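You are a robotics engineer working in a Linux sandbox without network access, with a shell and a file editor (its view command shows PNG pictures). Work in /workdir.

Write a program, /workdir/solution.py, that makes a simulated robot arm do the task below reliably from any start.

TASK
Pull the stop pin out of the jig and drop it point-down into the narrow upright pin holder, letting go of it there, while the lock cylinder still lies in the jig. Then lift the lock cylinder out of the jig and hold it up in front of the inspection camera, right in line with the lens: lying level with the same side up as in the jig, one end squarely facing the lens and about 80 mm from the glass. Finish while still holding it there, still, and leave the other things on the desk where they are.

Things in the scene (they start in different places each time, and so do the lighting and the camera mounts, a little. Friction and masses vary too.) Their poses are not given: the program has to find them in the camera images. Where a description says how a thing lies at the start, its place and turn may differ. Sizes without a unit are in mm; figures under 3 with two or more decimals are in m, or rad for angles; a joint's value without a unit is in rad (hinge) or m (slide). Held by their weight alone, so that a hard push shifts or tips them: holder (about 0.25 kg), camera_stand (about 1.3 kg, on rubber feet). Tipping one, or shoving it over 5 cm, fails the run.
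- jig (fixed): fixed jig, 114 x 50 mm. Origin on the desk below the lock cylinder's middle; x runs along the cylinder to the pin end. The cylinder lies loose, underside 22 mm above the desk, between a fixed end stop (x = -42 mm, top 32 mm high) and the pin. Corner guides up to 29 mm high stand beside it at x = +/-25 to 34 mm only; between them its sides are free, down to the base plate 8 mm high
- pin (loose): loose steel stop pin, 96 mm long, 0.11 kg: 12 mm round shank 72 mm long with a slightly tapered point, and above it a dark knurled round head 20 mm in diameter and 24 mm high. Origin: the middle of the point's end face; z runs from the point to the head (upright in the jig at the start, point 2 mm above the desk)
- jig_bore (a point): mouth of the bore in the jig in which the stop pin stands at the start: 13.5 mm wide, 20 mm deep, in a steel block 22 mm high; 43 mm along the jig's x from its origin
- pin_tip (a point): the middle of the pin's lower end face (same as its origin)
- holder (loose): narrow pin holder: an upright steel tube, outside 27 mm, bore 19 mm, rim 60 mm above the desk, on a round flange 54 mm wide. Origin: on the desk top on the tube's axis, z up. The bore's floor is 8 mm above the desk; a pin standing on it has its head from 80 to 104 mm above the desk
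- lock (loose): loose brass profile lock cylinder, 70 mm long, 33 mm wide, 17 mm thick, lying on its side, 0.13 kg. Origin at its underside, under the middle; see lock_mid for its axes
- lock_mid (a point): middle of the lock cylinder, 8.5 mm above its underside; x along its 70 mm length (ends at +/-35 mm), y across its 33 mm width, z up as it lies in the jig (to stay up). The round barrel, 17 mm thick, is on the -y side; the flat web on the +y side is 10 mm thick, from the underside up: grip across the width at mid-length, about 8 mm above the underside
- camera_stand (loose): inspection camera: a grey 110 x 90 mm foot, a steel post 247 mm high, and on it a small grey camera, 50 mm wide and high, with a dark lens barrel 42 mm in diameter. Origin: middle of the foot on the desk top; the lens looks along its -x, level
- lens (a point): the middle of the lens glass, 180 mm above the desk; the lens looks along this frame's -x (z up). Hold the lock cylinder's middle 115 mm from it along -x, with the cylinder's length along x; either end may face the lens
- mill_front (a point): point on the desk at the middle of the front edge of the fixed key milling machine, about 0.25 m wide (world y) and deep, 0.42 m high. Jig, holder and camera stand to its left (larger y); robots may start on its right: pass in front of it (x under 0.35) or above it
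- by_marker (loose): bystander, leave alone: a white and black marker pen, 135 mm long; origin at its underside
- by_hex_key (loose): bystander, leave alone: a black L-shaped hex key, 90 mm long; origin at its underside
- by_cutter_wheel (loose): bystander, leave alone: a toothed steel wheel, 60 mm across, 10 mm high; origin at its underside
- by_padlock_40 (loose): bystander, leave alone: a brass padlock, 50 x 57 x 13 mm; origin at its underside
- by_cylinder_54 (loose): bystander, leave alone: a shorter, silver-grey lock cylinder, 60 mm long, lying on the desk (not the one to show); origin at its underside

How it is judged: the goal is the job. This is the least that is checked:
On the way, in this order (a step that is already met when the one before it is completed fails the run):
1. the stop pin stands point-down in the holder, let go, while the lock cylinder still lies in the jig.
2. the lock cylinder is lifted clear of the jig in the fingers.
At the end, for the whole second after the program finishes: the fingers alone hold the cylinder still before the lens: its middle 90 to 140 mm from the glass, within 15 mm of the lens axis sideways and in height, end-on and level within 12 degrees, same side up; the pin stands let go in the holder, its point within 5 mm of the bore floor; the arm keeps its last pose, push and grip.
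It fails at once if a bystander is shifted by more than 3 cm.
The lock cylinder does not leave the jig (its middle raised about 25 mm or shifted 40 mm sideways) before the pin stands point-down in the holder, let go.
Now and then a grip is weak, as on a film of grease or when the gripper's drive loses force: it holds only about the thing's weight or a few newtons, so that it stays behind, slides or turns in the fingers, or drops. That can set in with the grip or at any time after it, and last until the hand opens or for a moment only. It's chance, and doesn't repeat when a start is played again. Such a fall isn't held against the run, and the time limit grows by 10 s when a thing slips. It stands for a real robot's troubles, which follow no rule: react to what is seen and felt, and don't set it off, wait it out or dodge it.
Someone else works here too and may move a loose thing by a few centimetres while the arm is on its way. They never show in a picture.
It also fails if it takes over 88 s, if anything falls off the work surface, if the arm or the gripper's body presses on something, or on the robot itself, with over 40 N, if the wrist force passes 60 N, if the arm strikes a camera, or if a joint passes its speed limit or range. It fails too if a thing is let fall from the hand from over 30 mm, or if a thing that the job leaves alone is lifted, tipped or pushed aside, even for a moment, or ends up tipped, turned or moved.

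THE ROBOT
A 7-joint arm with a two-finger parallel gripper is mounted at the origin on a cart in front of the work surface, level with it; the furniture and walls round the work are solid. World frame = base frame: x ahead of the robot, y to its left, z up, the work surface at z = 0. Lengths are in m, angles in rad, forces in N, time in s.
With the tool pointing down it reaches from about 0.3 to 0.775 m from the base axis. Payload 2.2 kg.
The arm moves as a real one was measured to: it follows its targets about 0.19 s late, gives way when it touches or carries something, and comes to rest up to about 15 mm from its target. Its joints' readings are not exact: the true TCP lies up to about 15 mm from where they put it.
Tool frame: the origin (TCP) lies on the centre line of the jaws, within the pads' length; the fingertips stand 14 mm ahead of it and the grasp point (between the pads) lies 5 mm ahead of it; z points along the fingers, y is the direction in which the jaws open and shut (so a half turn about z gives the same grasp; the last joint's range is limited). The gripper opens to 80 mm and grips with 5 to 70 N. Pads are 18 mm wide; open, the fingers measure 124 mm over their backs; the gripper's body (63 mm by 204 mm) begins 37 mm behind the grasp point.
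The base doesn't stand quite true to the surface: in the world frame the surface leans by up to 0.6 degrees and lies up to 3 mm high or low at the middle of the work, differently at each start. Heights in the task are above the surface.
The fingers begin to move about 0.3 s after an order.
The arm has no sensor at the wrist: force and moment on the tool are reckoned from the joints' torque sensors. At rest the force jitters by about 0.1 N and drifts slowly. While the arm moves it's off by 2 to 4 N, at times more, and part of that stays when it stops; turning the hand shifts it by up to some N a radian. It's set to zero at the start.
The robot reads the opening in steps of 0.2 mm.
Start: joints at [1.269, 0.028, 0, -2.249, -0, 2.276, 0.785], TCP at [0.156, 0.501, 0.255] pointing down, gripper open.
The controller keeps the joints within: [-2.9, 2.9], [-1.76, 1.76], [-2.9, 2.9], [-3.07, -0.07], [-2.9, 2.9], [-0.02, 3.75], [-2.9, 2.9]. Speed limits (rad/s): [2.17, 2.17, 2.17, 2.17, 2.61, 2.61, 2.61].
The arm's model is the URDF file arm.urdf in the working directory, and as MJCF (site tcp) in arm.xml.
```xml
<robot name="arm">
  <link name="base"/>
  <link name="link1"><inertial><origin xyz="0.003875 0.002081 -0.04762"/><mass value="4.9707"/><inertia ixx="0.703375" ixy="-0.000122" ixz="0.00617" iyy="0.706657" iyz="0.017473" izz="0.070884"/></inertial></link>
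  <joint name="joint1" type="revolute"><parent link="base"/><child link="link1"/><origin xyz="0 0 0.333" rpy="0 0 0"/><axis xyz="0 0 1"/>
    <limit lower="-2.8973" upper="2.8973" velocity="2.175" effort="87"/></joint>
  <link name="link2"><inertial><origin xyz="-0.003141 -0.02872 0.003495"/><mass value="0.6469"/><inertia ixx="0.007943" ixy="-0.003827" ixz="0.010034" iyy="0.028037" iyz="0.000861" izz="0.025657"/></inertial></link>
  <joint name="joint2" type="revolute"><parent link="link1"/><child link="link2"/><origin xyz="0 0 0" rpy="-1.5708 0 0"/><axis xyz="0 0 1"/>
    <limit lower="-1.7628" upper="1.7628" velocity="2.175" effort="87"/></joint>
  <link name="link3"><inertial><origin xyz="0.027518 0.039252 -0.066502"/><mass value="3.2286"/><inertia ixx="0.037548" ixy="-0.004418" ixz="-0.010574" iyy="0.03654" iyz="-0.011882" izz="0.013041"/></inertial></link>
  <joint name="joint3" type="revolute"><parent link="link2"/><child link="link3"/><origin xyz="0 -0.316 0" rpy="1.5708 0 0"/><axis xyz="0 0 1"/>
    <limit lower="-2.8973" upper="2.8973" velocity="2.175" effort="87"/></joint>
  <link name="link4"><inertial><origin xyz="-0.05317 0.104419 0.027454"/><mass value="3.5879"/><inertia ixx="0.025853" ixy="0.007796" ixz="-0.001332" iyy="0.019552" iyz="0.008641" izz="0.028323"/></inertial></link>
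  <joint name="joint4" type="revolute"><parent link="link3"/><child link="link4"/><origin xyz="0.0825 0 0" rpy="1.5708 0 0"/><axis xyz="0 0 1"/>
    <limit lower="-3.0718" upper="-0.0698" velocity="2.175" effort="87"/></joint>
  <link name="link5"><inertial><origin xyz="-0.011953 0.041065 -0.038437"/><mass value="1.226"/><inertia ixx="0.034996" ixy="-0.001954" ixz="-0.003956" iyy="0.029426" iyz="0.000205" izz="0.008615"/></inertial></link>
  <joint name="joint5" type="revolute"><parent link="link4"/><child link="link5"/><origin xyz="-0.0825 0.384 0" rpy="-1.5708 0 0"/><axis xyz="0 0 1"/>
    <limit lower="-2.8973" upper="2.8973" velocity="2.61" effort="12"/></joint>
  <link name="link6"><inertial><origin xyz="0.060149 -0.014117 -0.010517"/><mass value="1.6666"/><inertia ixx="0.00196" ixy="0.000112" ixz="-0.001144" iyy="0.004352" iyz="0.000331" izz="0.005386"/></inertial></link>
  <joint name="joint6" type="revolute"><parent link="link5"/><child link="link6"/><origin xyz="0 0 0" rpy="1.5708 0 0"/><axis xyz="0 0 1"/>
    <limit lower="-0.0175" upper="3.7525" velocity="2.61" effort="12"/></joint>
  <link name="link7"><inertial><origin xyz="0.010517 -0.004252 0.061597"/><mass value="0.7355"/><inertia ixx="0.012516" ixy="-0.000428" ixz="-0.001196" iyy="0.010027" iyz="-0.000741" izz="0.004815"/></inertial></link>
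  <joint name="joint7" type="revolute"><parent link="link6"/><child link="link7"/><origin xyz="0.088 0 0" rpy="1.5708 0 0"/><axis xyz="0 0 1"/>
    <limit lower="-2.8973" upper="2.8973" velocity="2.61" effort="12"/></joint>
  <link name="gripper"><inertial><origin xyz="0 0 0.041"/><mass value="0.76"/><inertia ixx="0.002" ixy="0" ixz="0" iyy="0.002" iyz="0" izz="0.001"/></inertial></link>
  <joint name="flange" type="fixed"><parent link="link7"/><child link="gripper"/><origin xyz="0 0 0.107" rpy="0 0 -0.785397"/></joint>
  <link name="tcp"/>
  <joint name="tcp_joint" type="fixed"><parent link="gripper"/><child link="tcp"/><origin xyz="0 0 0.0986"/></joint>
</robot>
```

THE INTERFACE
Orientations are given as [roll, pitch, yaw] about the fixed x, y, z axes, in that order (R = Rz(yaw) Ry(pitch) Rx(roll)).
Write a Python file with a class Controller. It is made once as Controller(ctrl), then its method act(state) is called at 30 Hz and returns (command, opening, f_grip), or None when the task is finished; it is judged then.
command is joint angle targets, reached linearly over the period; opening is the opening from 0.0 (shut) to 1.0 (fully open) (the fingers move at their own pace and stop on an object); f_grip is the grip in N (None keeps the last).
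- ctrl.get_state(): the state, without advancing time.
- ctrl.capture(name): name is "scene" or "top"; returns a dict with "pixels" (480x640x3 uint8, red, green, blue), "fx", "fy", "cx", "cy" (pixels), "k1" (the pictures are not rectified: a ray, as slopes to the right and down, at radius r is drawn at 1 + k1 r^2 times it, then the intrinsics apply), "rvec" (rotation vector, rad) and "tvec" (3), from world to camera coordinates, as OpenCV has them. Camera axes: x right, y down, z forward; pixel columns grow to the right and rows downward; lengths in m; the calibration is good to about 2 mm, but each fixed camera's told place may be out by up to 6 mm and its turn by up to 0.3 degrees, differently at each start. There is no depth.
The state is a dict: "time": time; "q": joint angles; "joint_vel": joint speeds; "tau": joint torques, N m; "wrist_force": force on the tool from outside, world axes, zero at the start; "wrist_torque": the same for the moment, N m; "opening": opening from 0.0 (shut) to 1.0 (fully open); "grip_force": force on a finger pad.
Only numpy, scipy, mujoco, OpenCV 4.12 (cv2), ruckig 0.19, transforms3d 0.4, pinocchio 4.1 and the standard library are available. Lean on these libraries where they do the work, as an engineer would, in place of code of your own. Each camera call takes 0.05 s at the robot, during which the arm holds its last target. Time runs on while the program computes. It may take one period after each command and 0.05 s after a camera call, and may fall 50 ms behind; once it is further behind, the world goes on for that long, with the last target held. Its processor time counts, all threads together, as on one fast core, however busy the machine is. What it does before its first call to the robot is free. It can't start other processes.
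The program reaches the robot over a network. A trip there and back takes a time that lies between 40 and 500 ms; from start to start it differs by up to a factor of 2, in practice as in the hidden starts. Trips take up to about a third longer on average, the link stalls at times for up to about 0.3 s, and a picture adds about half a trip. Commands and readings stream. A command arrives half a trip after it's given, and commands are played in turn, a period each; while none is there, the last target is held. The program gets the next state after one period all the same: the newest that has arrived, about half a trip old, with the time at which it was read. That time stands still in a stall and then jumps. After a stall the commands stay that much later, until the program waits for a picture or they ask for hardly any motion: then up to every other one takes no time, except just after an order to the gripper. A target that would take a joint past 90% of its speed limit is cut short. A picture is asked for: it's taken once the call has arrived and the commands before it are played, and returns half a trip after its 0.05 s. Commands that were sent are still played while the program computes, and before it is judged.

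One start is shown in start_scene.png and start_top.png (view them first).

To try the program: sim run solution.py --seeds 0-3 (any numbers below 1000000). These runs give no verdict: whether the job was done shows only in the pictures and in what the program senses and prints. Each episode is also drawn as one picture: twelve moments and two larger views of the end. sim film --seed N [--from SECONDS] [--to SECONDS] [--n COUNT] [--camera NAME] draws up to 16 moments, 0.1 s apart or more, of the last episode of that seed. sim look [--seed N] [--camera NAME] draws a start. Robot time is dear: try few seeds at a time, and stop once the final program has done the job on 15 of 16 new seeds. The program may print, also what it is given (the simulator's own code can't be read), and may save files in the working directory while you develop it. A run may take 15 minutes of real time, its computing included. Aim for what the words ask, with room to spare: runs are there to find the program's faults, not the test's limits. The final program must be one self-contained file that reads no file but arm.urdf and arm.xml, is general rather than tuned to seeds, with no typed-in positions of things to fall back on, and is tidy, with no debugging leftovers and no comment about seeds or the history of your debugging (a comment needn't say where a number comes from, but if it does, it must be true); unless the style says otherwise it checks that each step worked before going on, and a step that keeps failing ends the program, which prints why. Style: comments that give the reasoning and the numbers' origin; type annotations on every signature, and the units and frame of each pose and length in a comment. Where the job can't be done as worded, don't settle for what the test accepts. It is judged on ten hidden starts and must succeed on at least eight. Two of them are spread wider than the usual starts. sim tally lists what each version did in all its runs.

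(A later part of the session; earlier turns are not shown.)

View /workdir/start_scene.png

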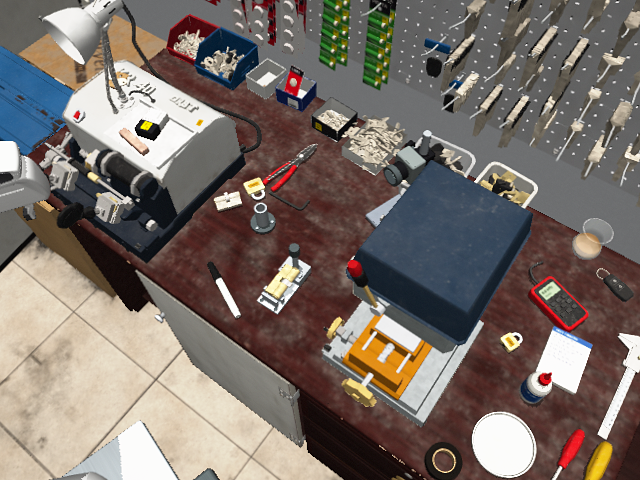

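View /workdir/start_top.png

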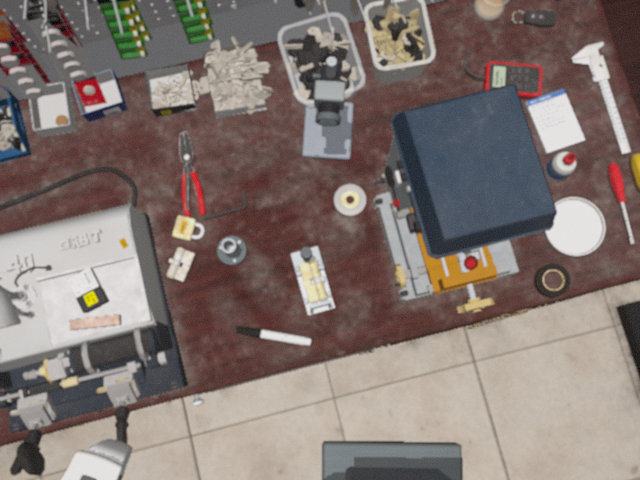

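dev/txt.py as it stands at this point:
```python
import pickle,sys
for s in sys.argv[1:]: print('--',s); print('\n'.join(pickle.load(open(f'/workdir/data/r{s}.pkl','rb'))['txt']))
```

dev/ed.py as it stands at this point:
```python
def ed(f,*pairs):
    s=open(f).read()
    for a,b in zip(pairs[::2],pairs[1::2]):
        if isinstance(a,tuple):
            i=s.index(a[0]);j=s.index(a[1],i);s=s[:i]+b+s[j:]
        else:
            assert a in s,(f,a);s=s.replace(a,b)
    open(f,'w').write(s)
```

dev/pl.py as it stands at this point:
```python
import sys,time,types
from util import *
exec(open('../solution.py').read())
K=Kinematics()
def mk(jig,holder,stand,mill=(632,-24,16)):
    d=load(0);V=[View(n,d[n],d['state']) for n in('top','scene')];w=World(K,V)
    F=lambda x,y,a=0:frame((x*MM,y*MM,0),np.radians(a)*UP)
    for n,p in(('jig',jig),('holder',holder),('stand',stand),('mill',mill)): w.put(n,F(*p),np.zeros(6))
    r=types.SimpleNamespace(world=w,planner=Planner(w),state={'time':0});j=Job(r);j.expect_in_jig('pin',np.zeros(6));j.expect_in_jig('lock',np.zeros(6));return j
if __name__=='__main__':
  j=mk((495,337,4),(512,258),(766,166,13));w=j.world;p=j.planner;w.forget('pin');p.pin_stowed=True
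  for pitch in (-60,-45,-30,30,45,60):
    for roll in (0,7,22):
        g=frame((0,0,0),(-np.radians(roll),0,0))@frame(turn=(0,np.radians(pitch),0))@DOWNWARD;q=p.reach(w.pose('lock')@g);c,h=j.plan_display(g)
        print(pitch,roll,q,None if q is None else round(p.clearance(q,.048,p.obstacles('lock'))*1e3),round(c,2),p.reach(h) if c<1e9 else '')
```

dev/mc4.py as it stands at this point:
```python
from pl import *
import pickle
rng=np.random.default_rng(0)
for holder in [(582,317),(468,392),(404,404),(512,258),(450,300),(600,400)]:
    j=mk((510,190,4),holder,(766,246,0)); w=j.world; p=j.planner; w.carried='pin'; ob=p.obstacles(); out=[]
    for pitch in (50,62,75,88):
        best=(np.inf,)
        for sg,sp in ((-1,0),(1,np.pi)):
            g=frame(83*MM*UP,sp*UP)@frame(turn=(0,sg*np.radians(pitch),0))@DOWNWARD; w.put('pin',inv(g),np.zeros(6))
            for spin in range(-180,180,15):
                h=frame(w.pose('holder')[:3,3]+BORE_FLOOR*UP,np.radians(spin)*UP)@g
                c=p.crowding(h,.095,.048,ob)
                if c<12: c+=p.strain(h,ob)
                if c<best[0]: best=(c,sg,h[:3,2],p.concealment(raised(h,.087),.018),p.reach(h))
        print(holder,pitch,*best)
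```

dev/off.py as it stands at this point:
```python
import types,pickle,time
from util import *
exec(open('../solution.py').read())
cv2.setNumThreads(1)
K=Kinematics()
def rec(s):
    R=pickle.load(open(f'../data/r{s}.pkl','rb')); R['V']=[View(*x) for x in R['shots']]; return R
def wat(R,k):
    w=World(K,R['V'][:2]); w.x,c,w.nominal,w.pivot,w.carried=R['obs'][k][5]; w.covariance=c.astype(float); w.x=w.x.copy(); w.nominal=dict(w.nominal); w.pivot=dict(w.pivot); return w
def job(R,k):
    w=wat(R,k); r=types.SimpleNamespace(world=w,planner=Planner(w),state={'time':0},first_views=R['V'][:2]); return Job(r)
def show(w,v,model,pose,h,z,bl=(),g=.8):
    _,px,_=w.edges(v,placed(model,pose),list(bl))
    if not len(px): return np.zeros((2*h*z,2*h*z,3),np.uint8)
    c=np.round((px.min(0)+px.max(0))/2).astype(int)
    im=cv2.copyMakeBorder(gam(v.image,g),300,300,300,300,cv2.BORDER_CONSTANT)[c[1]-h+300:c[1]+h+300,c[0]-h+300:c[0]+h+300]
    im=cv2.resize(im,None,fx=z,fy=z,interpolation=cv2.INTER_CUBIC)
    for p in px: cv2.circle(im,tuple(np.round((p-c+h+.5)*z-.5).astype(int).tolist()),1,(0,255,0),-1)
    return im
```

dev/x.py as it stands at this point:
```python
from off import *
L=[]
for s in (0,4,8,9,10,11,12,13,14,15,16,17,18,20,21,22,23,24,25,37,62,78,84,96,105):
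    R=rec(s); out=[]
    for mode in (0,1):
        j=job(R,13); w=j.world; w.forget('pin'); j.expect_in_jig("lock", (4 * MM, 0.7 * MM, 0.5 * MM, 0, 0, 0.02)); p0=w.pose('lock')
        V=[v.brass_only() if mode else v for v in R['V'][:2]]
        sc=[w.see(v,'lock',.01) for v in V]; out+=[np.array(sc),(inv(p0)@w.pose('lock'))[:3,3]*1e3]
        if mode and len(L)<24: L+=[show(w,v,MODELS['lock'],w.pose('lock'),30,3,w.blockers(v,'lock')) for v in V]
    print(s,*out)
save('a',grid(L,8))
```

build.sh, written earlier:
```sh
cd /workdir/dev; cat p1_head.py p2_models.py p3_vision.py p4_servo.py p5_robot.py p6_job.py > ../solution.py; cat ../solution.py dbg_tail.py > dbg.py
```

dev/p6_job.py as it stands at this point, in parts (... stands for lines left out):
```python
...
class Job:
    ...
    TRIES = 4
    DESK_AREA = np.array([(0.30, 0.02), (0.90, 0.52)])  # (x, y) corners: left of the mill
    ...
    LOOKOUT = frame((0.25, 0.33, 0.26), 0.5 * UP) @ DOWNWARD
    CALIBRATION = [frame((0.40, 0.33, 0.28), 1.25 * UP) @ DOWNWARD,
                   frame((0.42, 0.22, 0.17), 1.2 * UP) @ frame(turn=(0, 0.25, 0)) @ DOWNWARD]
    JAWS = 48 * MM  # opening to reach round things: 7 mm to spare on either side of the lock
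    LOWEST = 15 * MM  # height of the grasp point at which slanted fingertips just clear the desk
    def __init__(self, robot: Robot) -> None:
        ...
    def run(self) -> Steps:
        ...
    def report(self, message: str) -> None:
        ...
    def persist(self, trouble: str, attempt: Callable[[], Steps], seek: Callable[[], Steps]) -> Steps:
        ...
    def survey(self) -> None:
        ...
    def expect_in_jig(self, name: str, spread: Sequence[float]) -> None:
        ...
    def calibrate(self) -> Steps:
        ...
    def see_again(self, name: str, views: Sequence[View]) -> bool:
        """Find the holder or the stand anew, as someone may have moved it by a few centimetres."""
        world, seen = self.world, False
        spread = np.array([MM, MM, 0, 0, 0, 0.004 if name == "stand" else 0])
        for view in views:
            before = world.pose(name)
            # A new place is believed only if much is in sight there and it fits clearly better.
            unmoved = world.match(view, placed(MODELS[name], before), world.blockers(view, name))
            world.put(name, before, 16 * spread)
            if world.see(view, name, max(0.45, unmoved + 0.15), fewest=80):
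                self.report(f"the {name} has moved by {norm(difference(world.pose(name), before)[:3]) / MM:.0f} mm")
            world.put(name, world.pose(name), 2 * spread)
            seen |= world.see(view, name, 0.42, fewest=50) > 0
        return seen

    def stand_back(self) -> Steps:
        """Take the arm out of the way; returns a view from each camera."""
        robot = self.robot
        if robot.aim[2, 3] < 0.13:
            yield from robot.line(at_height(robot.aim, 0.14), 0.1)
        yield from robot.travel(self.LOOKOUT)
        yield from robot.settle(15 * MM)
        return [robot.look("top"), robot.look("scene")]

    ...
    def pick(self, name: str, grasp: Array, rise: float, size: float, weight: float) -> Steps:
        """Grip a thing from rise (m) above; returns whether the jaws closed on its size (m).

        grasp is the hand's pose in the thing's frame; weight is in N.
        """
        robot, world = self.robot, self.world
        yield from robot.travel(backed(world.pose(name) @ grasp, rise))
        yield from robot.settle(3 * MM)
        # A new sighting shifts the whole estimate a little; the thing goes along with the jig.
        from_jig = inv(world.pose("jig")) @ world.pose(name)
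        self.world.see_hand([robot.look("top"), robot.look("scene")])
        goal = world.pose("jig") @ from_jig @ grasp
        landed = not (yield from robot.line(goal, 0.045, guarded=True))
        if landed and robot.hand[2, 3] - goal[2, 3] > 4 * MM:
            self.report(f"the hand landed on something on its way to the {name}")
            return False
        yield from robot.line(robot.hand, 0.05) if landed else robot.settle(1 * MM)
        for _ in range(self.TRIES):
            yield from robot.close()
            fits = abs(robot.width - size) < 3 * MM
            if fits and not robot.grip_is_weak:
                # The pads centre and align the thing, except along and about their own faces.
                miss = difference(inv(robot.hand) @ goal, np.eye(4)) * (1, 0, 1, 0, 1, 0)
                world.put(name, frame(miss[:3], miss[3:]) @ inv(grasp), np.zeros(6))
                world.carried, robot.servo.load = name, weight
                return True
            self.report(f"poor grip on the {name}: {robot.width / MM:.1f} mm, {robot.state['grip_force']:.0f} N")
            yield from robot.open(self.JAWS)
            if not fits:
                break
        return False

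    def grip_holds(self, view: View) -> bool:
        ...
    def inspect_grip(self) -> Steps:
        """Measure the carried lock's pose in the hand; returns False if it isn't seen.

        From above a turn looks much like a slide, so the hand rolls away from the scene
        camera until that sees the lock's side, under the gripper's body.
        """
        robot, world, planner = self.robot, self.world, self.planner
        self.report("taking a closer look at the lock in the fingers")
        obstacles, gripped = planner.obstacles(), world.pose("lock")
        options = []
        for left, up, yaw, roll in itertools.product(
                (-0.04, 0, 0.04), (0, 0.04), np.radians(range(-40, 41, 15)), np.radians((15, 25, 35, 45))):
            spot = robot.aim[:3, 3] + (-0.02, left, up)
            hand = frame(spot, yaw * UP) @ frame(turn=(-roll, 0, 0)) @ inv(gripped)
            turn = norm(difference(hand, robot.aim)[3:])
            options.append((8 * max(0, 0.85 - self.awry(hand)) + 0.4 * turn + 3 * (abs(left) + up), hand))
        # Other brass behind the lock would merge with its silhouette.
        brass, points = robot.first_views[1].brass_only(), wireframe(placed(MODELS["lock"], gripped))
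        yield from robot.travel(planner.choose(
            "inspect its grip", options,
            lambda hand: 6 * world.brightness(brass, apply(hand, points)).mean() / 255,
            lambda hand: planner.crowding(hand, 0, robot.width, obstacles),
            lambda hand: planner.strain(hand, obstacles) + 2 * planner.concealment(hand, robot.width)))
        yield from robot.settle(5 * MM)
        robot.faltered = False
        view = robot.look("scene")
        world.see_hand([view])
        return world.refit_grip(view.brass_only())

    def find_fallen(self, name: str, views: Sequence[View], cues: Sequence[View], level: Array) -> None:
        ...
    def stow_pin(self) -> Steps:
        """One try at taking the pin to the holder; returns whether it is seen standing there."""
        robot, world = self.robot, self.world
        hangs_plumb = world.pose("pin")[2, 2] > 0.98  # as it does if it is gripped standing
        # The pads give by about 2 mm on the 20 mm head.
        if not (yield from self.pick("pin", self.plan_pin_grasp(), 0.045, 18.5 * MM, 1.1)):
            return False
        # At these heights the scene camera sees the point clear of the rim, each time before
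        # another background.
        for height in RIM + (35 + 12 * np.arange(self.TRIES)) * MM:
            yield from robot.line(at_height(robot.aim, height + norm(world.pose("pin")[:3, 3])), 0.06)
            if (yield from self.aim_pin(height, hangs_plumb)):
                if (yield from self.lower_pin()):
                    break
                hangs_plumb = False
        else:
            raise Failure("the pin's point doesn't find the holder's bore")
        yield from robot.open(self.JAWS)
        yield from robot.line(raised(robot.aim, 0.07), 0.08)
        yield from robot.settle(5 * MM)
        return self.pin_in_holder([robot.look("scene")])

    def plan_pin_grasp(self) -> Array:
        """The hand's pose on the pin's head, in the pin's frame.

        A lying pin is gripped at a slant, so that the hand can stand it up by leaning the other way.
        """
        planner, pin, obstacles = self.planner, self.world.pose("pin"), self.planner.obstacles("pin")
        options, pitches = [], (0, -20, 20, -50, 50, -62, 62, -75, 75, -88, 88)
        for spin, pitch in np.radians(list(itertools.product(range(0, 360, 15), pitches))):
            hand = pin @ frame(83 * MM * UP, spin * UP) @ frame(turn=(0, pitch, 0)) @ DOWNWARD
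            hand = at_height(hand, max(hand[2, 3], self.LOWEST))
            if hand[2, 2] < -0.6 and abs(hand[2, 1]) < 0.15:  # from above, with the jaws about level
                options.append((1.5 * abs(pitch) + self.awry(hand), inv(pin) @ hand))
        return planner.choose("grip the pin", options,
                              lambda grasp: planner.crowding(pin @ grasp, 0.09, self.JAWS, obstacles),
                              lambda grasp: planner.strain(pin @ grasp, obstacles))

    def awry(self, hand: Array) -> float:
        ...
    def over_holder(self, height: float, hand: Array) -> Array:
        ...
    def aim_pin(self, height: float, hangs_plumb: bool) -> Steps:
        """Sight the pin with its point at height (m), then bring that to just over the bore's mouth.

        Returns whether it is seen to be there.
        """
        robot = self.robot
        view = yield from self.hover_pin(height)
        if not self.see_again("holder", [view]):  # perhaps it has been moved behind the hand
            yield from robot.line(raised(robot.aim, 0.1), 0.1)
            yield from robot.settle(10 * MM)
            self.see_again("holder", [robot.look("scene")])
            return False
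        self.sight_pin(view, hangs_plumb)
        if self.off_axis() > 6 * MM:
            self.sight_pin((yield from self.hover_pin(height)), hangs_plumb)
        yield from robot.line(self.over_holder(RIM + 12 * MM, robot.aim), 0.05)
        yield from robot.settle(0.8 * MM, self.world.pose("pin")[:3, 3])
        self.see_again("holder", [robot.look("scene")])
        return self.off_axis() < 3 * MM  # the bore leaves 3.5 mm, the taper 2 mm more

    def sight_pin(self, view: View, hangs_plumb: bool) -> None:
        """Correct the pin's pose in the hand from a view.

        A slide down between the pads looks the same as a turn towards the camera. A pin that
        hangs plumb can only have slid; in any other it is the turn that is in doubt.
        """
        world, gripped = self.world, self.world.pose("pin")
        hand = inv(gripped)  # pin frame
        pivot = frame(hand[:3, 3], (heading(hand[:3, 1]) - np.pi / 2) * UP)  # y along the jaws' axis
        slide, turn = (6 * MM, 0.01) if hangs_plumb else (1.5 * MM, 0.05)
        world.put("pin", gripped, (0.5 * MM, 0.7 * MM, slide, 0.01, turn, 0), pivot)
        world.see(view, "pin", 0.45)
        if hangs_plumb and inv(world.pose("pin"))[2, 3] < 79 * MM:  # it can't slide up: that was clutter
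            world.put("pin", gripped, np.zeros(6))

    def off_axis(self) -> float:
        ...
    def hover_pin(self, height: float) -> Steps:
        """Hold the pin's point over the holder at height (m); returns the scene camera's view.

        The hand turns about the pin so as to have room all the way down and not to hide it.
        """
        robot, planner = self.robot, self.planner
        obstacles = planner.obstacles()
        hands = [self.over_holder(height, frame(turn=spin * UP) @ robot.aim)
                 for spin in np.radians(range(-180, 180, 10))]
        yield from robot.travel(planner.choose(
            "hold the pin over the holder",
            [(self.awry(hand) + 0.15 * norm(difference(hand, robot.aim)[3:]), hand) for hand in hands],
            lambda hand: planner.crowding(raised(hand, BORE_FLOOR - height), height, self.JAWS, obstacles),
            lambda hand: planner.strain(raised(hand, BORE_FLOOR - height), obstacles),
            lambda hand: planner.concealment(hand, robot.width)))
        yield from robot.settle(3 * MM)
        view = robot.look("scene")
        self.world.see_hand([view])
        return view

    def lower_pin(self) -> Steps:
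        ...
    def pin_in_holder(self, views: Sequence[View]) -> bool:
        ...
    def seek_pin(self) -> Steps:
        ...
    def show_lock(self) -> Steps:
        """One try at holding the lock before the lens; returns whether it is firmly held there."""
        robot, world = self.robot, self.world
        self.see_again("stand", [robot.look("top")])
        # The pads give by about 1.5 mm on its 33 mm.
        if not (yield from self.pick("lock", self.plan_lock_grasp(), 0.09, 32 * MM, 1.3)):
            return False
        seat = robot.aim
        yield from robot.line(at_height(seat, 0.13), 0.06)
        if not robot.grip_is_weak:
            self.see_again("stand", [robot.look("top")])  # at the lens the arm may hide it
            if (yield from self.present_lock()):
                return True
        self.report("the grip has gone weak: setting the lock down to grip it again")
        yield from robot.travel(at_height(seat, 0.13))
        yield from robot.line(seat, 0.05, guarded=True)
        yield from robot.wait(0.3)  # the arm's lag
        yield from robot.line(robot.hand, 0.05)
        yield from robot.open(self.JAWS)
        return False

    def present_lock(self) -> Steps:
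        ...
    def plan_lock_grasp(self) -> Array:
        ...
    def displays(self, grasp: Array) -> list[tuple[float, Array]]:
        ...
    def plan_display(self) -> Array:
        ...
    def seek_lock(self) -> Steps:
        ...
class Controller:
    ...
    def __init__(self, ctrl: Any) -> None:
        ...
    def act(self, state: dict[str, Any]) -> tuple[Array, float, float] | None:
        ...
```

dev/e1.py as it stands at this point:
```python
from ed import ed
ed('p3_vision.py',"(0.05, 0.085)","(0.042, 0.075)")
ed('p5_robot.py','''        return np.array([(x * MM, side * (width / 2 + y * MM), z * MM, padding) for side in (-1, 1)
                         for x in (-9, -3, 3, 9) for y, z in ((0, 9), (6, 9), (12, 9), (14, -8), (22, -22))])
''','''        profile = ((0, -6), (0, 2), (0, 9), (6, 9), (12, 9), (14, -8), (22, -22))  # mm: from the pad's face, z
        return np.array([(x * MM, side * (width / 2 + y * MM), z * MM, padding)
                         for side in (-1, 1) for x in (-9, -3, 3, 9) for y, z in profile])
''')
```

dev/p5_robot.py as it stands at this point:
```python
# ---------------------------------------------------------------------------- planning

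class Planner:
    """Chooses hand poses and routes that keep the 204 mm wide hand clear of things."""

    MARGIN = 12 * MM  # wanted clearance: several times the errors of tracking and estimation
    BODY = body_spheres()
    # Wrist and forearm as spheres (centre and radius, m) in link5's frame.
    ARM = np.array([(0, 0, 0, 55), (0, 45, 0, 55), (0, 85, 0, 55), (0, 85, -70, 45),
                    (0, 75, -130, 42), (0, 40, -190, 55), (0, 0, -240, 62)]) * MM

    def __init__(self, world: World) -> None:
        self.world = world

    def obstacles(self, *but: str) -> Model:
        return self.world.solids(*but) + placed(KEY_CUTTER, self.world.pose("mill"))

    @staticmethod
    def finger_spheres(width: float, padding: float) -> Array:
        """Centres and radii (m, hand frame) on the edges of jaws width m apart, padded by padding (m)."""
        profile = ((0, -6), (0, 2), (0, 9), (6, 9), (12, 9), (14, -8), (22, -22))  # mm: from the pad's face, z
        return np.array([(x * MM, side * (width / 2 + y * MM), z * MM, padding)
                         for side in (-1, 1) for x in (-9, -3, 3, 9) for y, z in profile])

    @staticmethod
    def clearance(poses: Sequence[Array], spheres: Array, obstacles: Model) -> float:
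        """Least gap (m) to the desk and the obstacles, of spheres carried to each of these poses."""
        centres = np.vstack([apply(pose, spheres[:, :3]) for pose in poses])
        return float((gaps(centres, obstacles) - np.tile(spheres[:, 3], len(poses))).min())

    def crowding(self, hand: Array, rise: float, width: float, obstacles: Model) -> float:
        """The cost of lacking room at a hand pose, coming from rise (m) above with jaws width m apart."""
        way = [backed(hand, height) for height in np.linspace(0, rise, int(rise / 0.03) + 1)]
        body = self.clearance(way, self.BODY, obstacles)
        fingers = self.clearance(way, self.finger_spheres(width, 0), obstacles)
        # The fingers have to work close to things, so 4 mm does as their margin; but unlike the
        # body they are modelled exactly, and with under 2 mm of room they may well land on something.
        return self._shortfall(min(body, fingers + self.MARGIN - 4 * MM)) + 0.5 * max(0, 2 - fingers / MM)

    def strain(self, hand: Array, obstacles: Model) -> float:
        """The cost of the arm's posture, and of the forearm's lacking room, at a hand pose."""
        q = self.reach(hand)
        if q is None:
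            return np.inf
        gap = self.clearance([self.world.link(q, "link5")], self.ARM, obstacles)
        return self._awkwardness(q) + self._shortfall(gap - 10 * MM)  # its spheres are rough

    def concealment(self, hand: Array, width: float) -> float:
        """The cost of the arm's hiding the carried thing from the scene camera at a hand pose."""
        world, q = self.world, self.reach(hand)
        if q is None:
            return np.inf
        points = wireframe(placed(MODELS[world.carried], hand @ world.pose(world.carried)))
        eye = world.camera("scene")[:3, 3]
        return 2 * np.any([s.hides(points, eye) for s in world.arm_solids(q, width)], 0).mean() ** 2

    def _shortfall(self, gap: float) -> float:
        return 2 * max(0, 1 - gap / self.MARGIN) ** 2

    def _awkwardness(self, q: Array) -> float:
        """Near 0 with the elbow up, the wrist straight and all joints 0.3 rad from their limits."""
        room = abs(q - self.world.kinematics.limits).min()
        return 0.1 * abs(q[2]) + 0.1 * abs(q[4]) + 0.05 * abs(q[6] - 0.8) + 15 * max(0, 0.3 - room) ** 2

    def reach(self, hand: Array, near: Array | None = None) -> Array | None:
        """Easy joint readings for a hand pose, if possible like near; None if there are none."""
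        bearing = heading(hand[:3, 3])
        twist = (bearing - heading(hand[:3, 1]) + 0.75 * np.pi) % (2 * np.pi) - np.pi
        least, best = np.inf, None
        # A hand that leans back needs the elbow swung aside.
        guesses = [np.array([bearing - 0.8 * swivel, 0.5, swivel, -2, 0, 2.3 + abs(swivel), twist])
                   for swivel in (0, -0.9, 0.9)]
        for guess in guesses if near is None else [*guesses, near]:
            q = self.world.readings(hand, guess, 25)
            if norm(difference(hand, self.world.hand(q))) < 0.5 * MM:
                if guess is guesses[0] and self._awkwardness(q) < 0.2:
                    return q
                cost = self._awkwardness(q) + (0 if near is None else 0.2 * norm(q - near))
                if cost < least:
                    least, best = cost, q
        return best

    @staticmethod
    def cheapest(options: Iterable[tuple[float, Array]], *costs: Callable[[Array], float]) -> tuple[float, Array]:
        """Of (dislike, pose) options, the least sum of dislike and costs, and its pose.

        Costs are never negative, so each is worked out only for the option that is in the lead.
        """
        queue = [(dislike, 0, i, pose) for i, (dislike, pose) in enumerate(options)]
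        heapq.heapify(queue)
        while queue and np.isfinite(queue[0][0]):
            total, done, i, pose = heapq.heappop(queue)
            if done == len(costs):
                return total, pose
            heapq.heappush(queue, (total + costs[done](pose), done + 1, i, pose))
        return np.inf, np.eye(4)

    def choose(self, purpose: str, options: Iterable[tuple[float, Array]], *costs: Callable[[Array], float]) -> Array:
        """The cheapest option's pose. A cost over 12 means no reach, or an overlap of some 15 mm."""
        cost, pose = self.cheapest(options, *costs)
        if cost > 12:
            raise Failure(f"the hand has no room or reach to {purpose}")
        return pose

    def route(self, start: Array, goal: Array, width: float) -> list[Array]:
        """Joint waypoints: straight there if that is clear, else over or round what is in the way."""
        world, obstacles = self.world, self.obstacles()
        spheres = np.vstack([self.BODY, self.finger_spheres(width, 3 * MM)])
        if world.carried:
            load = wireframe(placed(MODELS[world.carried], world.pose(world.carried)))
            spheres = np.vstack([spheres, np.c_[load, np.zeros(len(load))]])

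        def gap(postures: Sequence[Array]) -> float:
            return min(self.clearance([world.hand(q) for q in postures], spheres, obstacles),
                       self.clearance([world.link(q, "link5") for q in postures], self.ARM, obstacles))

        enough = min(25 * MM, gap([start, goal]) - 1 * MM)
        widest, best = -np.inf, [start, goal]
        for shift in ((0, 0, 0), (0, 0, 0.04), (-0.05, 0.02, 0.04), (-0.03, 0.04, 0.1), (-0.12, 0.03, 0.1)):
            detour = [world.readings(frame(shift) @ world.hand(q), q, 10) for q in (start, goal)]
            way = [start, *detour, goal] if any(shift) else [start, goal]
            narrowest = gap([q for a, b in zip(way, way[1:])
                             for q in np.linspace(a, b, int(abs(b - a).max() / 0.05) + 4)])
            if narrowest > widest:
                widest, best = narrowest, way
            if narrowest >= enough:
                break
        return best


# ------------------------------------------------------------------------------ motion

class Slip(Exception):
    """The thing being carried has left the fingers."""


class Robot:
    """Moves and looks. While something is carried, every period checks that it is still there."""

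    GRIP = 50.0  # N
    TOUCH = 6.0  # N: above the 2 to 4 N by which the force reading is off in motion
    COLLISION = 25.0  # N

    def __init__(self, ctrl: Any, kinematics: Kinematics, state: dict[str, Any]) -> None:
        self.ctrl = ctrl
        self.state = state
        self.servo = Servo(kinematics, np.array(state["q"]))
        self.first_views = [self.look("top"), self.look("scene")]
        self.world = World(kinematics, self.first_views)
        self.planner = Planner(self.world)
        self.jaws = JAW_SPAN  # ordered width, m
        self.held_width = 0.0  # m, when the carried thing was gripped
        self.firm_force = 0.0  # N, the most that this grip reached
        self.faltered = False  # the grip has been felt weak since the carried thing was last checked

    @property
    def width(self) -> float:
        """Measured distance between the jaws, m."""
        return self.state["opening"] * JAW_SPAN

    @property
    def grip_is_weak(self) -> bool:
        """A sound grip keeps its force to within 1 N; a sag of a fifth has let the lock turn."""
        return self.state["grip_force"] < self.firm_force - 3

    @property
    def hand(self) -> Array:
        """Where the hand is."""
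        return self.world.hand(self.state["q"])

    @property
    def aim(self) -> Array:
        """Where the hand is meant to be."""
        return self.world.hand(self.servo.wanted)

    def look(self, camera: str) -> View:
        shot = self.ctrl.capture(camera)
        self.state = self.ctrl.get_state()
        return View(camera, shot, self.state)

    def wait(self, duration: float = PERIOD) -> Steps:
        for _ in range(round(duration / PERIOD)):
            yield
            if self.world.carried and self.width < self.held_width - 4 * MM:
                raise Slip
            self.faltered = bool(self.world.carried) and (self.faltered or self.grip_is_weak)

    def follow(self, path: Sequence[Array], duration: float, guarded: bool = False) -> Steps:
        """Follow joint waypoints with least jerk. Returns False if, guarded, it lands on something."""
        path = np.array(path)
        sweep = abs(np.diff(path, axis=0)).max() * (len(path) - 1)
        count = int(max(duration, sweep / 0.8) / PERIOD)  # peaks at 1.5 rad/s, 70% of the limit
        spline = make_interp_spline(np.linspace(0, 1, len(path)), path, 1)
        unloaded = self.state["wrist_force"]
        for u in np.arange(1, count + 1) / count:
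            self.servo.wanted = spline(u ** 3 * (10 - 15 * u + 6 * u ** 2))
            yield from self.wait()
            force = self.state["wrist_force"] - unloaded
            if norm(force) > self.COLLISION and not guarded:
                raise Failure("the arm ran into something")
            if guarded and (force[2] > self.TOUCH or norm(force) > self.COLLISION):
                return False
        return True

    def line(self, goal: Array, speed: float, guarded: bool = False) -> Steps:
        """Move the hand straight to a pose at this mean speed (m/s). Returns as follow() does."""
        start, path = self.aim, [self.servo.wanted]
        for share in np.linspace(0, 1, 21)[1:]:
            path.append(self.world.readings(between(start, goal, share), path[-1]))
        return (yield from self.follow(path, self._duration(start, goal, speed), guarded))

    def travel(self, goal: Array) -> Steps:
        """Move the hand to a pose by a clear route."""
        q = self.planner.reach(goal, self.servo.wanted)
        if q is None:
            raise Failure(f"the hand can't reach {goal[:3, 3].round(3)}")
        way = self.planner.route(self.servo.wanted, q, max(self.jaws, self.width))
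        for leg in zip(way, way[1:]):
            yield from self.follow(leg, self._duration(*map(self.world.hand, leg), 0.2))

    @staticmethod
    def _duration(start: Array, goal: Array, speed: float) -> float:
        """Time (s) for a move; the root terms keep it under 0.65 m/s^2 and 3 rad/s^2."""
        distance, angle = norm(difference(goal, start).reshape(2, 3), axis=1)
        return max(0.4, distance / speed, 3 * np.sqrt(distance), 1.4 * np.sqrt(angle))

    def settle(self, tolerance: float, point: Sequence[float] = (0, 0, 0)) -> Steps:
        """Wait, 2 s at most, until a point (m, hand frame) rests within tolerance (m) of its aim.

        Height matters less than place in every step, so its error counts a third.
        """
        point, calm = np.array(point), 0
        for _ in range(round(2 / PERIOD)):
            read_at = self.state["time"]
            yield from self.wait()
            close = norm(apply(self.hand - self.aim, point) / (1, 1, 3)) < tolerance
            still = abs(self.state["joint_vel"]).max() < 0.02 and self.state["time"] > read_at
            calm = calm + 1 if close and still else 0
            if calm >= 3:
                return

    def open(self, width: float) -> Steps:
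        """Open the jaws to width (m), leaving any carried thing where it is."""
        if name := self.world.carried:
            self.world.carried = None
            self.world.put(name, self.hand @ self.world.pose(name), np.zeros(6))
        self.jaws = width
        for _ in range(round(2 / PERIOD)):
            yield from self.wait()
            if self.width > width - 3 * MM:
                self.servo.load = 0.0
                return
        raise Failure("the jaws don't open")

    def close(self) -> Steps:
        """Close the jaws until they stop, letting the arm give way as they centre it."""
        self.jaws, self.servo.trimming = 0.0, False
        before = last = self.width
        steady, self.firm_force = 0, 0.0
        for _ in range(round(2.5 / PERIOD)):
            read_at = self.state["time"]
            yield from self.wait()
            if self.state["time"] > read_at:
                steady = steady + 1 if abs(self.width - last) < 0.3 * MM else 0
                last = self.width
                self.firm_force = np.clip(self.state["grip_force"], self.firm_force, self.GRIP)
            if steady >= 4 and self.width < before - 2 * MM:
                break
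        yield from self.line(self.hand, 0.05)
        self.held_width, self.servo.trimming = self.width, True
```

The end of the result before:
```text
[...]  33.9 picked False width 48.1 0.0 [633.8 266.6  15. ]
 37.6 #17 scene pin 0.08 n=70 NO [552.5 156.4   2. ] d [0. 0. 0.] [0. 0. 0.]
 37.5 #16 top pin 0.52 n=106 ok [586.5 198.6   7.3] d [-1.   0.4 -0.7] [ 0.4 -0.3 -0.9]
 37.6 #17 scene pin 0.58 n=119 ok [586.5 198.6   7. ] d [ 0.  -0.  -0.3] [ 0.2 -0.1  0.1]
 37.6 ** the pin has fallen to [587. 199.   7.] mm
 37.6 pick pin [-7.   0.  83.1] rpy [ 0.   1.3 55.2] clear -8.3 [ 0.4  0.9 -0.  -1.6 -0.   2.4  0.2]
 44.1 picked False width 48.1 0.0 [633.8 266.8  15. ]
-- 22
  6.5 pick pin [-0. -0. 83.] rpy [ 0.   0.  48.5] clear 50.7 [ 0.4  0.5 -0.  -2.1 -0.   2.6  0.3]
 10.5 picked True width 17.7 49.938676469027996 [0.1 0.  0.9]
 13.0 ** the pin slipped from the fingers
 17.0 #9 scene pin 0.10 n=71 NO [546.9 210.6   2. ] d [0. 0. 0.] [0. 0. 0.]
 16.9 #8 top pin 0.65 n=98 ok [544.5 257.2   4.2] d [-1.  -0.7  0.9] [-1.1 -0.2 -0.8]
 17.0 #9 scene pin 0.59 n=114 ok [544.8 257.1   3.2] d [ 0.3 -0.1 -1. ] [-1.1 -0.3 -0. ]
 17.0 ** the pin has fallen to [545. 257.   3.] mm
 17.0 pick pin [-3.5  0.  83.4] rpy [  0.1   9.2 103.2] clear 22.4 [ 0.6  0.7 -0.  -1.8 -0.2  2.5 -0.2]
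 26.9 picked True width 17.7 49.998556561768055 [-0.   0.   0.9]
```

```bash
cd /workdir/dev && python txt.py 22 | tail -48
```

View /workdir/pics/film_56_22.png

```text
  6.5 #5 scene hand 0.59 n=142 ok [420.5 218.5 170. ] d [-0.2 -0.  -0. ] [ 0.1  0.  -0.1]
  6.5 pick pin [-0. -0. 83.] rpy [ 0.   0.  48.5] clear 50.7 [ 0.4  0.5 -0.  -2.1 -0.   2.6  0.3]
  7.9 #6 top cap 0.96 n=140 ok [465.2 178.7 340.3] d [ 0.3 -0.4  0.1] [ 0.  -0.  -0.1]
  8.1 #7 scene cap 0.89 n=113 ok [465.3 178.6 339.9] d [ 0.1  0.  -0.4] [-0.  0. -0.]
  8.1 #7 scene hand 0.42 n=98 NO [546.8 210.5 129.1] d [0. 0. 0.] [0. 0. 0.]
   close shift [ 0.3  0.2 -0.2]
 10.5 picked True width 17.7 49.938676469027996 [0.1 0.  0.9]
 13.0 ** the pin slipped from the fingers
 16.9 #8 top holder 0.93 n=131 NO [468.9 391.6   0. ] d [0. 0. 0.] [0. 0. 0.]
 16.9 #8 top holder 0.93 n=131 ok [469.  391.7   0. ] d [0.1 0.1 0. ] [0. 0. 0.]
 17.0 #9 scene holder 0.85 n=163 NO [469.  391.7   0. ] d [0. 0. 0.] [0. 0. 0.]
 17.0 #9 scene holder 0.85 n=163 ok [468.8 391.4   0. ] d [-0.2 -0.3  0. ] [0. 0. 0.]
 17.0 #9 scene pin 0.10 n=71 NO [546.9 210.6   2. ] d [0. 0. 0.] [0. 0. 0.]
 16.9 #8 top pin 0.65 n=98 ok [544.5 257.2   4.2] d [-1.  -0.7  0.9] [-1.1 -0.2 -0.8]
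 17.0 #9 scene pin 0.59 n=114 ok [544.8 257.1   3.2] d [ 0.3 -0.1 -1. ] [-1.1 -0.3 -0. ]
 17.0 ** the pin has fallen to [545. 257.   3.] mm
 17.0 pick pin [-3.5  0.  83.4] rpy [  0.1   9.2 103.2] clear 22.4 [ 0.6  0.7 -0.  -1.8 -0.2  2.5 -0.2]
 22.3 #10 top cap 0.91 n=128 ok [456.5 309.  272.2] d [-0.  -0.1 -0.2] [-0.  0. -0.]
 22.5 #11 scene cap 0.88 n=110 ok [456.5 309.  271.9] d [-0.1  0.  -0.4] [-0.  0.  0.]
 22.5 #11 scene hand 0.43 n=126 NO [527.9 336.7  56.9] d [0. 0. 0.] [0. 0. 0.]
   close shift [ 0.2  0.6 -0.5]
 24.9 ** poor grip on the pin: 17.7 mm, 40 N
   close shift [ 0.  0. -0.]
 26.9 picked True width 17.7 49.998556561768055 [-0.   0.   0.9]
 33.2 #12 scene cap 0.76 n=89 ok [528.  202.2 298.3] d [ 0.8 -1.   0.2] [-0.1 -0.1 -0.1]
 33.2 #12 scene hand 0.00 n=0 NO [473.6 387.6 176.8] d [0. 0. 0.] [0. 0. 0.]
 33.2 #12 scene holder 0.00 n=0 NO [468.9 391.9   0. ] d [0. 0. 0.] [0. 0. 0.]
 33.2 #12 scene holder 0.00 n=0 NO [468.9 391.9   0. ] d [0. 0. 0.] [0. 0. 0.]
 34.5 #13 scene holder 0.00 n=0 NO [468.9 391.9   0. ] d [0. 0. 0.] [0. 0. 0.]
 34.5 #13 scene holder 0.00 n=0 NO [468.9 391.9   0. ] d [0. 0. 0.] [0. 0. 0.]
 36.9 #14 scene cap 0.77 n=89 ok [526.  201.4 310.5] d [ 0.2 -0.   0.5] [-0.  -0.1  0. ]
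 36.9 #14 scene hand 0.00 n=0 NO [472.  388.4 191.4] d [0. 0. 0.] [0. 0. 0.]
 36.9 #14 scene holder 0.00 n=0 NO [468.9 391.9   0. ] d [0. 0. 0.] [0. 0. 0.]
 36.9 #14 scene holder 0.00 n=0 NO [468.9 391.9   0. ] d [0. 0. 0.] [0. 0. 0.]
 38.2 #15 scene holder 0.00 n=0 NO [468.9 391.9   0. ] d [0. 0. 0.] [0. 0. 0.]
 38.2 #15 scene holder 0.00 n=0 NO [468.9 391.9   0. ] d [0. 0. 0.] [0. 0. 0.]
 41.5 #16 scene cap 0.93 n=110 ok [401.6 210.1 328.7] d [0.2 0.  0.3] [-0.  -0.1  0. ]
 41.5 #16 scene hand 0.00 n=0 NO [468.5 386.8 200.6] d [0. 0. 0.] [0. 0. 0.]
 41.5 #16 scene holder 0.00 n=0 NO [468.9 391.9   0. ] d [0. 0. 0.] [0. 0. 0.]
 41.5 #16 scene holder 0.00 n=0 NO [468.9 391.9   0. ] d [0. 0. 0.] [0. 0. 0.]
 42.9 #17 scene holder 0.00 n=0 NO [468.9 391.9   0. ] d [0. 0. 0.] [0. 0. 0.]
 42.9 #17 scene holder 0.00 n=0 NO [468.9 391.9   0. ] d [0. 0. 0.] [0. 0. 0.]
 45.2 #18 scene cap 0.94 n=110 ok [401.4 210.3 340.4] d [-0.   0.1  0.1] [-0.1 -0.   0. ]
 45.2 #18 scene hand 0.00 n=0 NO [469.1 387.8 213.9] d [0. 0. 0.] [0. 0. 0.]
 45.2 #18 scene holder 0.00 n=0 NO [468.9 391.9   0. ] d [0. 0. 0.] [0. 0. 0.]
 45.2 #18 scene holder 0.00 n=0 NO [468.9 391.9   0. ] d [0. 0. 0.] [0. 0. 0.]
 46.5 #19 scene holder 0.00 n=0 NO [468.9 391.9   0. ] d [0. 0. 0.] [0. 0. 0.]
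 46.5 #19 scene holder 0.08 n=72 NO [468.9 391.9   0. ] d [0. 0. 0.] [0. 0. 0.]
```

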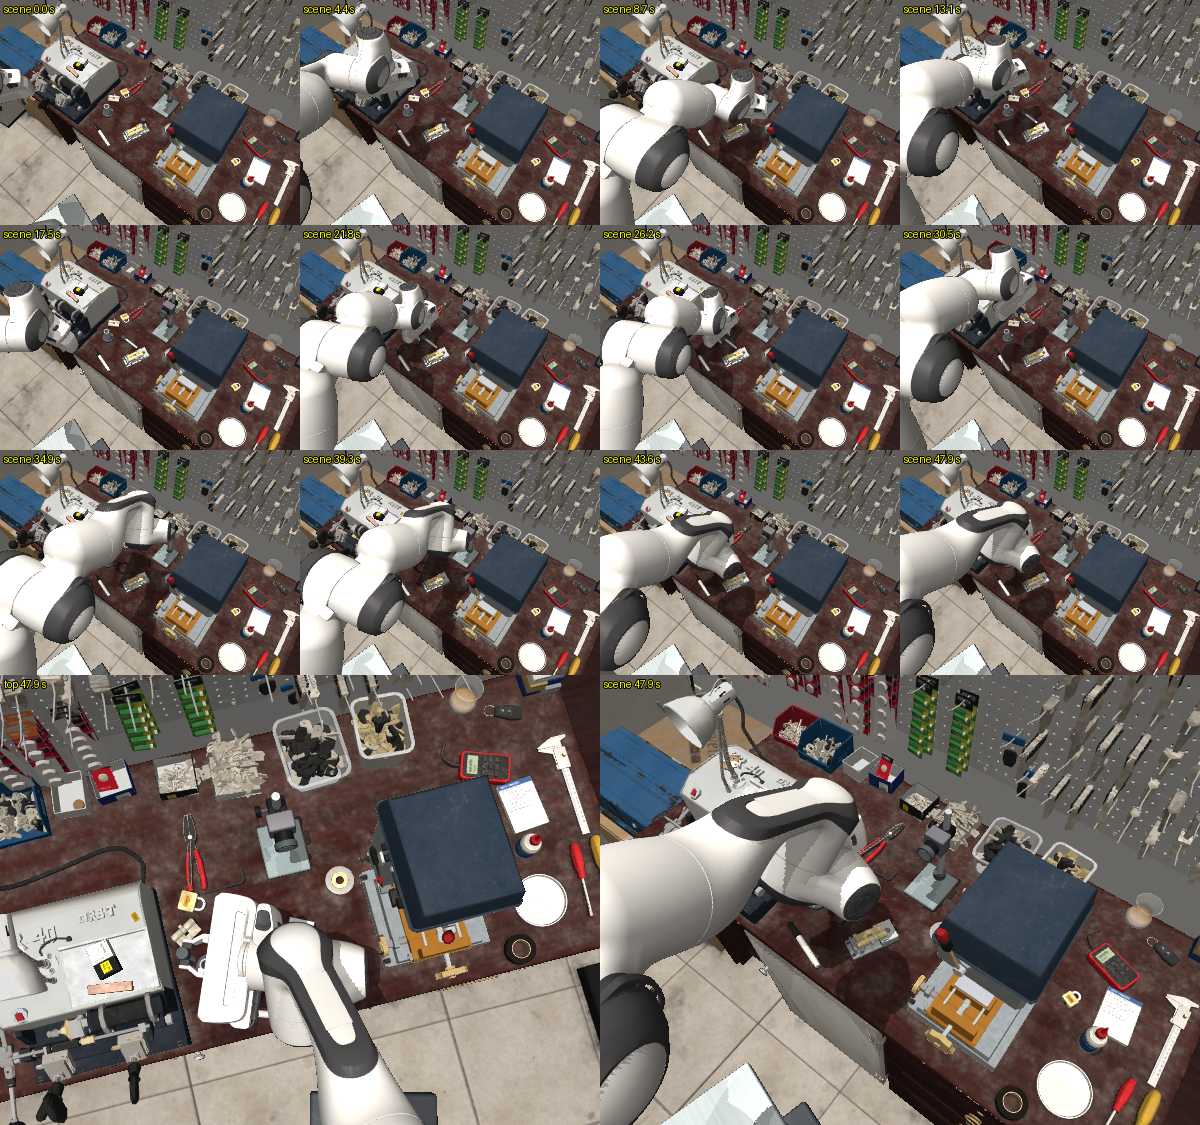

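```bash
cd /workdir/dev && cat > e1.py <<'E'
from ed import ed
ed('p6_job.py',
('        hangs_plumb = world.pose("pin")[2, 2] > 0.98','        # At these heights'),
'''        hangs_plumb = world.pose("pin")[2, 2] > 0.98  # as it does if it is gripped standing
        robot.jaws = self.JAWS if hangs_plumb else 32 * MM  # on the desk there is little room
        # The pads give by about 2 mm on the 20 mm head.
        if not (yield from self.pick("pin", self.plan_pin_grasp(robot.jaws), 0.045, 18.5 * MM, 1.1)):
            return False
''',
'''        yield from robot.line(raised(robot.aim, 0.07), 0.08)
        yield from robot.settle(5 * MM)
        return self.pin_in_holder([robot.look("scene")])
''','''        yield from robot.line(raised(robot.aim, 0.07), 0.08)
        yield from robot.settle(5 * MM)
        return self.pin_in_holder((yield from self.stand_back()) if robot.leans else [robot.look("scene")])
''',
('    def plan_pin_grasp','    def awry'),
'''    def plan_pin_grasp(self, jaws: float) -> Array:
        """The hand's pose on the pin's head, in the pin's frame, for jaws this wide (m).

        A lying pin is best gripped at a slant, so that the hand can stand it up by leaning the other way.
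        """
        planner, pin, obstacles = self.planner, self.world.pose("pin"), self.planner.obstacles("pin")
        options = []
        for spin, pitch in itertools.product(np.radians(np.arange(0, 360, 7.5)),
                                             np.radians((0, -20, 20, -50, 50, -62, 62, -75, 75, -88, 88))):
            hand = pin @ frame(83 * MM * UP, spin * UP) @ frame(turn=(0, pitch, 0)) @ DOWNWARD
            slant = abs(hand[2, 1])  # of the jaws' axis: it lifts one end of the body and lowers a finger
            hand = at_height(hand, max(hand[2, 3], self.LOWEST + 12 * MM * slant))
            if hand[2, 2] < -0.6 and slant < 0.3:
                options.append((1.5 * abs(pitch) + 2 * slant + self.awry(hand), inv(pin) @ hand))
        return planner.choose("grip the pin", options,
                              lambda grasp: planner.crowding(pin @ grasp, 0.09, jaws, obstacles),
                              lambda grasp: planner.strain(pin @ grasp, obstacles))

''',
('        view = yield from self.hover_pin(height)','        return self.off_axis() < 3'),
'''        views = yield from self.hover_pin(height)
        # Unseen, the holder may have been moved behind the hand. A leaning arm can hide it anyway;
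        # then its last sighting has to do, and touch tells if that was wrong.
        if not self.see_again("holder", views) and not robot.leans:
            yield from robot.line(raised(robot.aim, 0.1), 0.1)
            yield from robot.settle(10 * MM)
            self.see_again("holder", self.look_under_hand())
            return False
        self.sight_pin(views, hangs_plumb)
        if self.off_axis() > 6 * MM:
            self.sight_pin((yield from self.hover_pin(height)), hangs_plumb)
        yield from robot.line(self.over_holder(RIM + 12 * MM, robot.aim), 0.05)
        yield from robot.settle(0.8 * MM, self.world.pose("pin")[:3, 3])
        self.see_again("holder", self.look_under_hand())
''',
'''    def sight_pin(self, view: View, hangs_plumb: bool) -> None:
        """Correct the pin's pose in the hand from a view.''','''    def sight_pin(self, views: Sequence[View], hangs_plumb: bool) -> None:
        """Correct the pin's pose in the hand from views of one posture.''',
'''        world.see(view, "pin", 0.45)
        if hangs''','''        for view in views:
            world.see(view, "pin", 0.45)
        if hangs''',
"returns the scene camera's view.","returns views of the two.",
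'''        view = robot.look("scene")
        self.world.see_hand([view])
        return view
''','''        views = self.look_under_hand()
        self.world.see_hand(views)
        return views
''',
'''        self.see_again("holder", [robot.look("scene")])
        return self.off_axis() < 10''','''        self.see_again("holder", self.look_under_hand())
        return self.off_axis() < 10''',
'''    def stand_back(self)''','''    def look_under_hand(self) -> list[View]:
        """Views of what is below the fingers, which the top camera sees only if the hand leans."""
        return [self.robot.look(camera) for camera in (("top", "scene") if self.robot.leans else ("scene",))]

    def stand_back(self)''',
'''        robot, world = self.robot, self.world
        yield from robot.travel(backed(''','''        robot, world, jaws = self.robot, self.world, self.robot.jaws
        yield from robot.travel(backed(''',
'''            yield from robot.open(self.JAWS)
            if not fits''','''            yield from robot.open(jaws)
            if not fits''',
'''on its way to the {name}")
''','''on its way to the {name}")
            yield from robot.ease_off()
''',
'''        yield from robot.line(robot.hand, 0.05) if landed else robot.settle(1 * MM)''','''        yield from robot.ease_off() if landed else robot.settle(1 * MM)''',
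'''        yield from robot.line(robot.hand, 0.05)
''','''        yield from robot.ease_off()
''',
'''        self.see_again("stand", [robot.look("top")])
        # The pads''','''        self.see_again("stand", [robot.look("top")])
        robot.jaws = self.JAWS
        # The pads''')
ed('p5_robot.py','''    def look(self''','''    @property
    def leans(self) -> bool:
        """Whether the hand is meant to lean by over 35 degrees."""
        return self.aim[2, 2] > -np.cos(np.radians(35))

    def look(self''',
'''    def travel(self''','''    def ease_off(self) -> Steps:
        """Aim for where the hand is, so that it stops pushing on what it touches."""
        yield from self.line(self.hand, 0.05)

    def travel(self''',
'''        yield from self.line(self.hand, 0.05)
        self.held_width''','''        yield from self.ease_off()
        self.held_width''')
E
python e1.py; sh build.sh; cat > mc4.py <<'E'
from pl import *
rng=np.random.default_rng(0)
o=pickle.load(open('lk.pkl','rb'));res=[]
for k in sorted(o)[:60]:
    J,H,S=o[k][0]; j=mk(J,H,S); w=j.world; p=j.planner
    a=w.pose('pin')[:3,3]; b=w.pose('holder')[:3,3]
    for _ in range(99):
        c=a+(b-a)*rng.uniform()+rng.normal(0,.02,3); c[2]=.006
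        pin=frame(c,rng.uniform(0,7)*UP)@frame(turn=(0,np.radians(87),0))
        if gaps(wireframe(placed(MODELS['pin'],pin))+.002*UP,p.obstacles('pin')).min()>0: break
    w.put('pin',pin,np.zeros(6)); t=time.process_time()
    try:
        h=pin@j.plan_pin_grasp(.032); res.append((round(p.clearance([h],p.BODY,p.obstacles('pin'))*1e3),round(p.clearance([h],p.finger_spheres(.032,0),p.obstacles('pin'))*1e3),round(np.degrees(np.arccos(-h[:3,2]@pin[:3,2])))))
    except Failure: res.append((-99,0,0))
print(sorted(res), np.mean([r[0]>0 and r[1]>0 for r in res]))
E
python mc4.py; cat > x.py <<'E'
from off import *
R=rec(21)
for st,wq,h,a in R['log'][-75::3]: print(round(st['time'],2),st['wrist_force'],h[:3,3]*1e3,a[:3,3]*1e3)
E
python x.py
```

```text
[(-99, 0, 0), (-99, 0, 0), (-99, 0, 0), (-99, 0, 0), (0, 2, 88), (5, 2, 88), (7, 4, 75), (8, 2, 50), (8, 6, 88), (9, 1, 75), (9, 2, 75), (9, 4, 75), (10, 2, 50), (10, 2, 75), (10, 4, 75), (10, 4, 75), (10, 4, 88), (10, 6, 88), (11, 3, 62), (12, 4, 75), (13, -2, 88), (13, 1, 88), (13, 6, 88), (14, 0, 88), (14, 2, 50), (14, 4, 75), (14, 6, 88), (15, 2, 75), (15, 3, 62), (16, 3, 62), (18, 4, 88), (19, 2, 50), (19, 6, 88), (20, -1, 75), (20, 3, 62), (20, 4, 88), (21, 2, 50), (21, 4, 75), (21, 4, 88), (22, 2, 75), (22, 4, 75), (25, -1, 75), (25, 3, 62), (25, 4, 75), (26, 2, 50), (26, 2, 75), (26, 6, 88), (27, 2, 75), (30, 4, 75), (31, 3, 62), (33, 4, 88), (34, 2, 75), (35, 2, 50), (35, 2, 50), (35, 2, 75), (37, 4, 75), (38, 6, 88), (39, 3, 62), (40, 4, 75), (43, 4, 75)] 0.85
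41.37 [ 1.12  0.66 -0.31] [525.5  335.42 199.46] [570.43 311.86 163.82]
41.47 [ 1.6  -0.45  0.03] [555.13 322.61 177.82] [591.67 299.37 144.86]
41.57 [1.53 0.17 0.52] [580.11 308.78 156.99] [608.06 288.09 128.73]
41.67 [1.62 0.42 0.  ] [600.  295.4 138.3] [619.87 278.94 116.14]
41.77 [ 0.63 -1.02 -0.64] [614.86 283.71 122.83] [627.57 272.43 107.42]
41.87 [2.18 0.73 0.18] [625.09 274.65 111.26] [631.86 268.61 102.38]
41.97 [1.74 0.14 1.14] [631.32 268.65 103.74] [633.57 267.03 100.32]
42.07 [ 1.07 -0.04  0.98] [634.32 265.58  99.95] [633.84 266.79 100.  ]
42.17 [-0.17  0.09  1.32] [635.03 264.8   99.  ] [633.88 266.8   98.58]
42.27 [0.29 0.62 1.48] [635.16 264.82  99.14] [634.04 266.87  91.62]
42.37 [1.05 0.07 2.25] [635.05 264.78  97.73] [634.15 266.91  80.02]
42.47 [ 1.29 -0.05  2.14] [635.12 264.91  90.14] [634.05 266.87  68.41]
42.57 [1.3  0.15 0.78] [635.11 265.07  76.79] [633.88 266.8   61.42]
42.67 [ 1.68  0.11 -0.52] [634.74 265.07  63.59] [633.84 266.79  60.  ]
42.77 [ 0.41  0.04 -0.74] [634.37 264.95  56.63] [633.84 266.79  60.  ]
42.87 [ 0.96 -0.01 -0.09] [634.9  265.16  56.71] [633.84 266.79  60.  ]
42.98 [ 0.36 -0.06 -0.39] [635.95 265.55  57.75] [633.84 266.79  60.  ]
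43.38 [ 0.14 -0.53 -0.72] [635.74 266.33  57.73] [633.82 266.82  59.74]
43.47 [ 0.27 -0.4  -0.54] [635.69 266.46  57.73] [633.82 266.81  58.12]
43.57 [ 0.28 -0.14 -0.55] [635.68 266.47  57.73] [633.82 266.81  53.92]
43.67 [ 0.81 -0.17 -0.34] [635.42 266.39  57.05] [633.81 266.8   47.2 ]
43.77 [ 1.04 -0.1  -0.01] [634.49 266.09  53.56] [633.81 266.79  38.88]
43.87 [ 1.55 -0.17 -0.32] [633.79 265.95  46.84] [633.8  266.78  30.32]
43.97 [1.05 0.29 1.  ] [633.41 265.92  37.9 ] [633.8  266.77  22.94]
44.07 [0.71 0.35 0.19] [633.21 265.95  28.72] [633.8  266.76  17.84]
```

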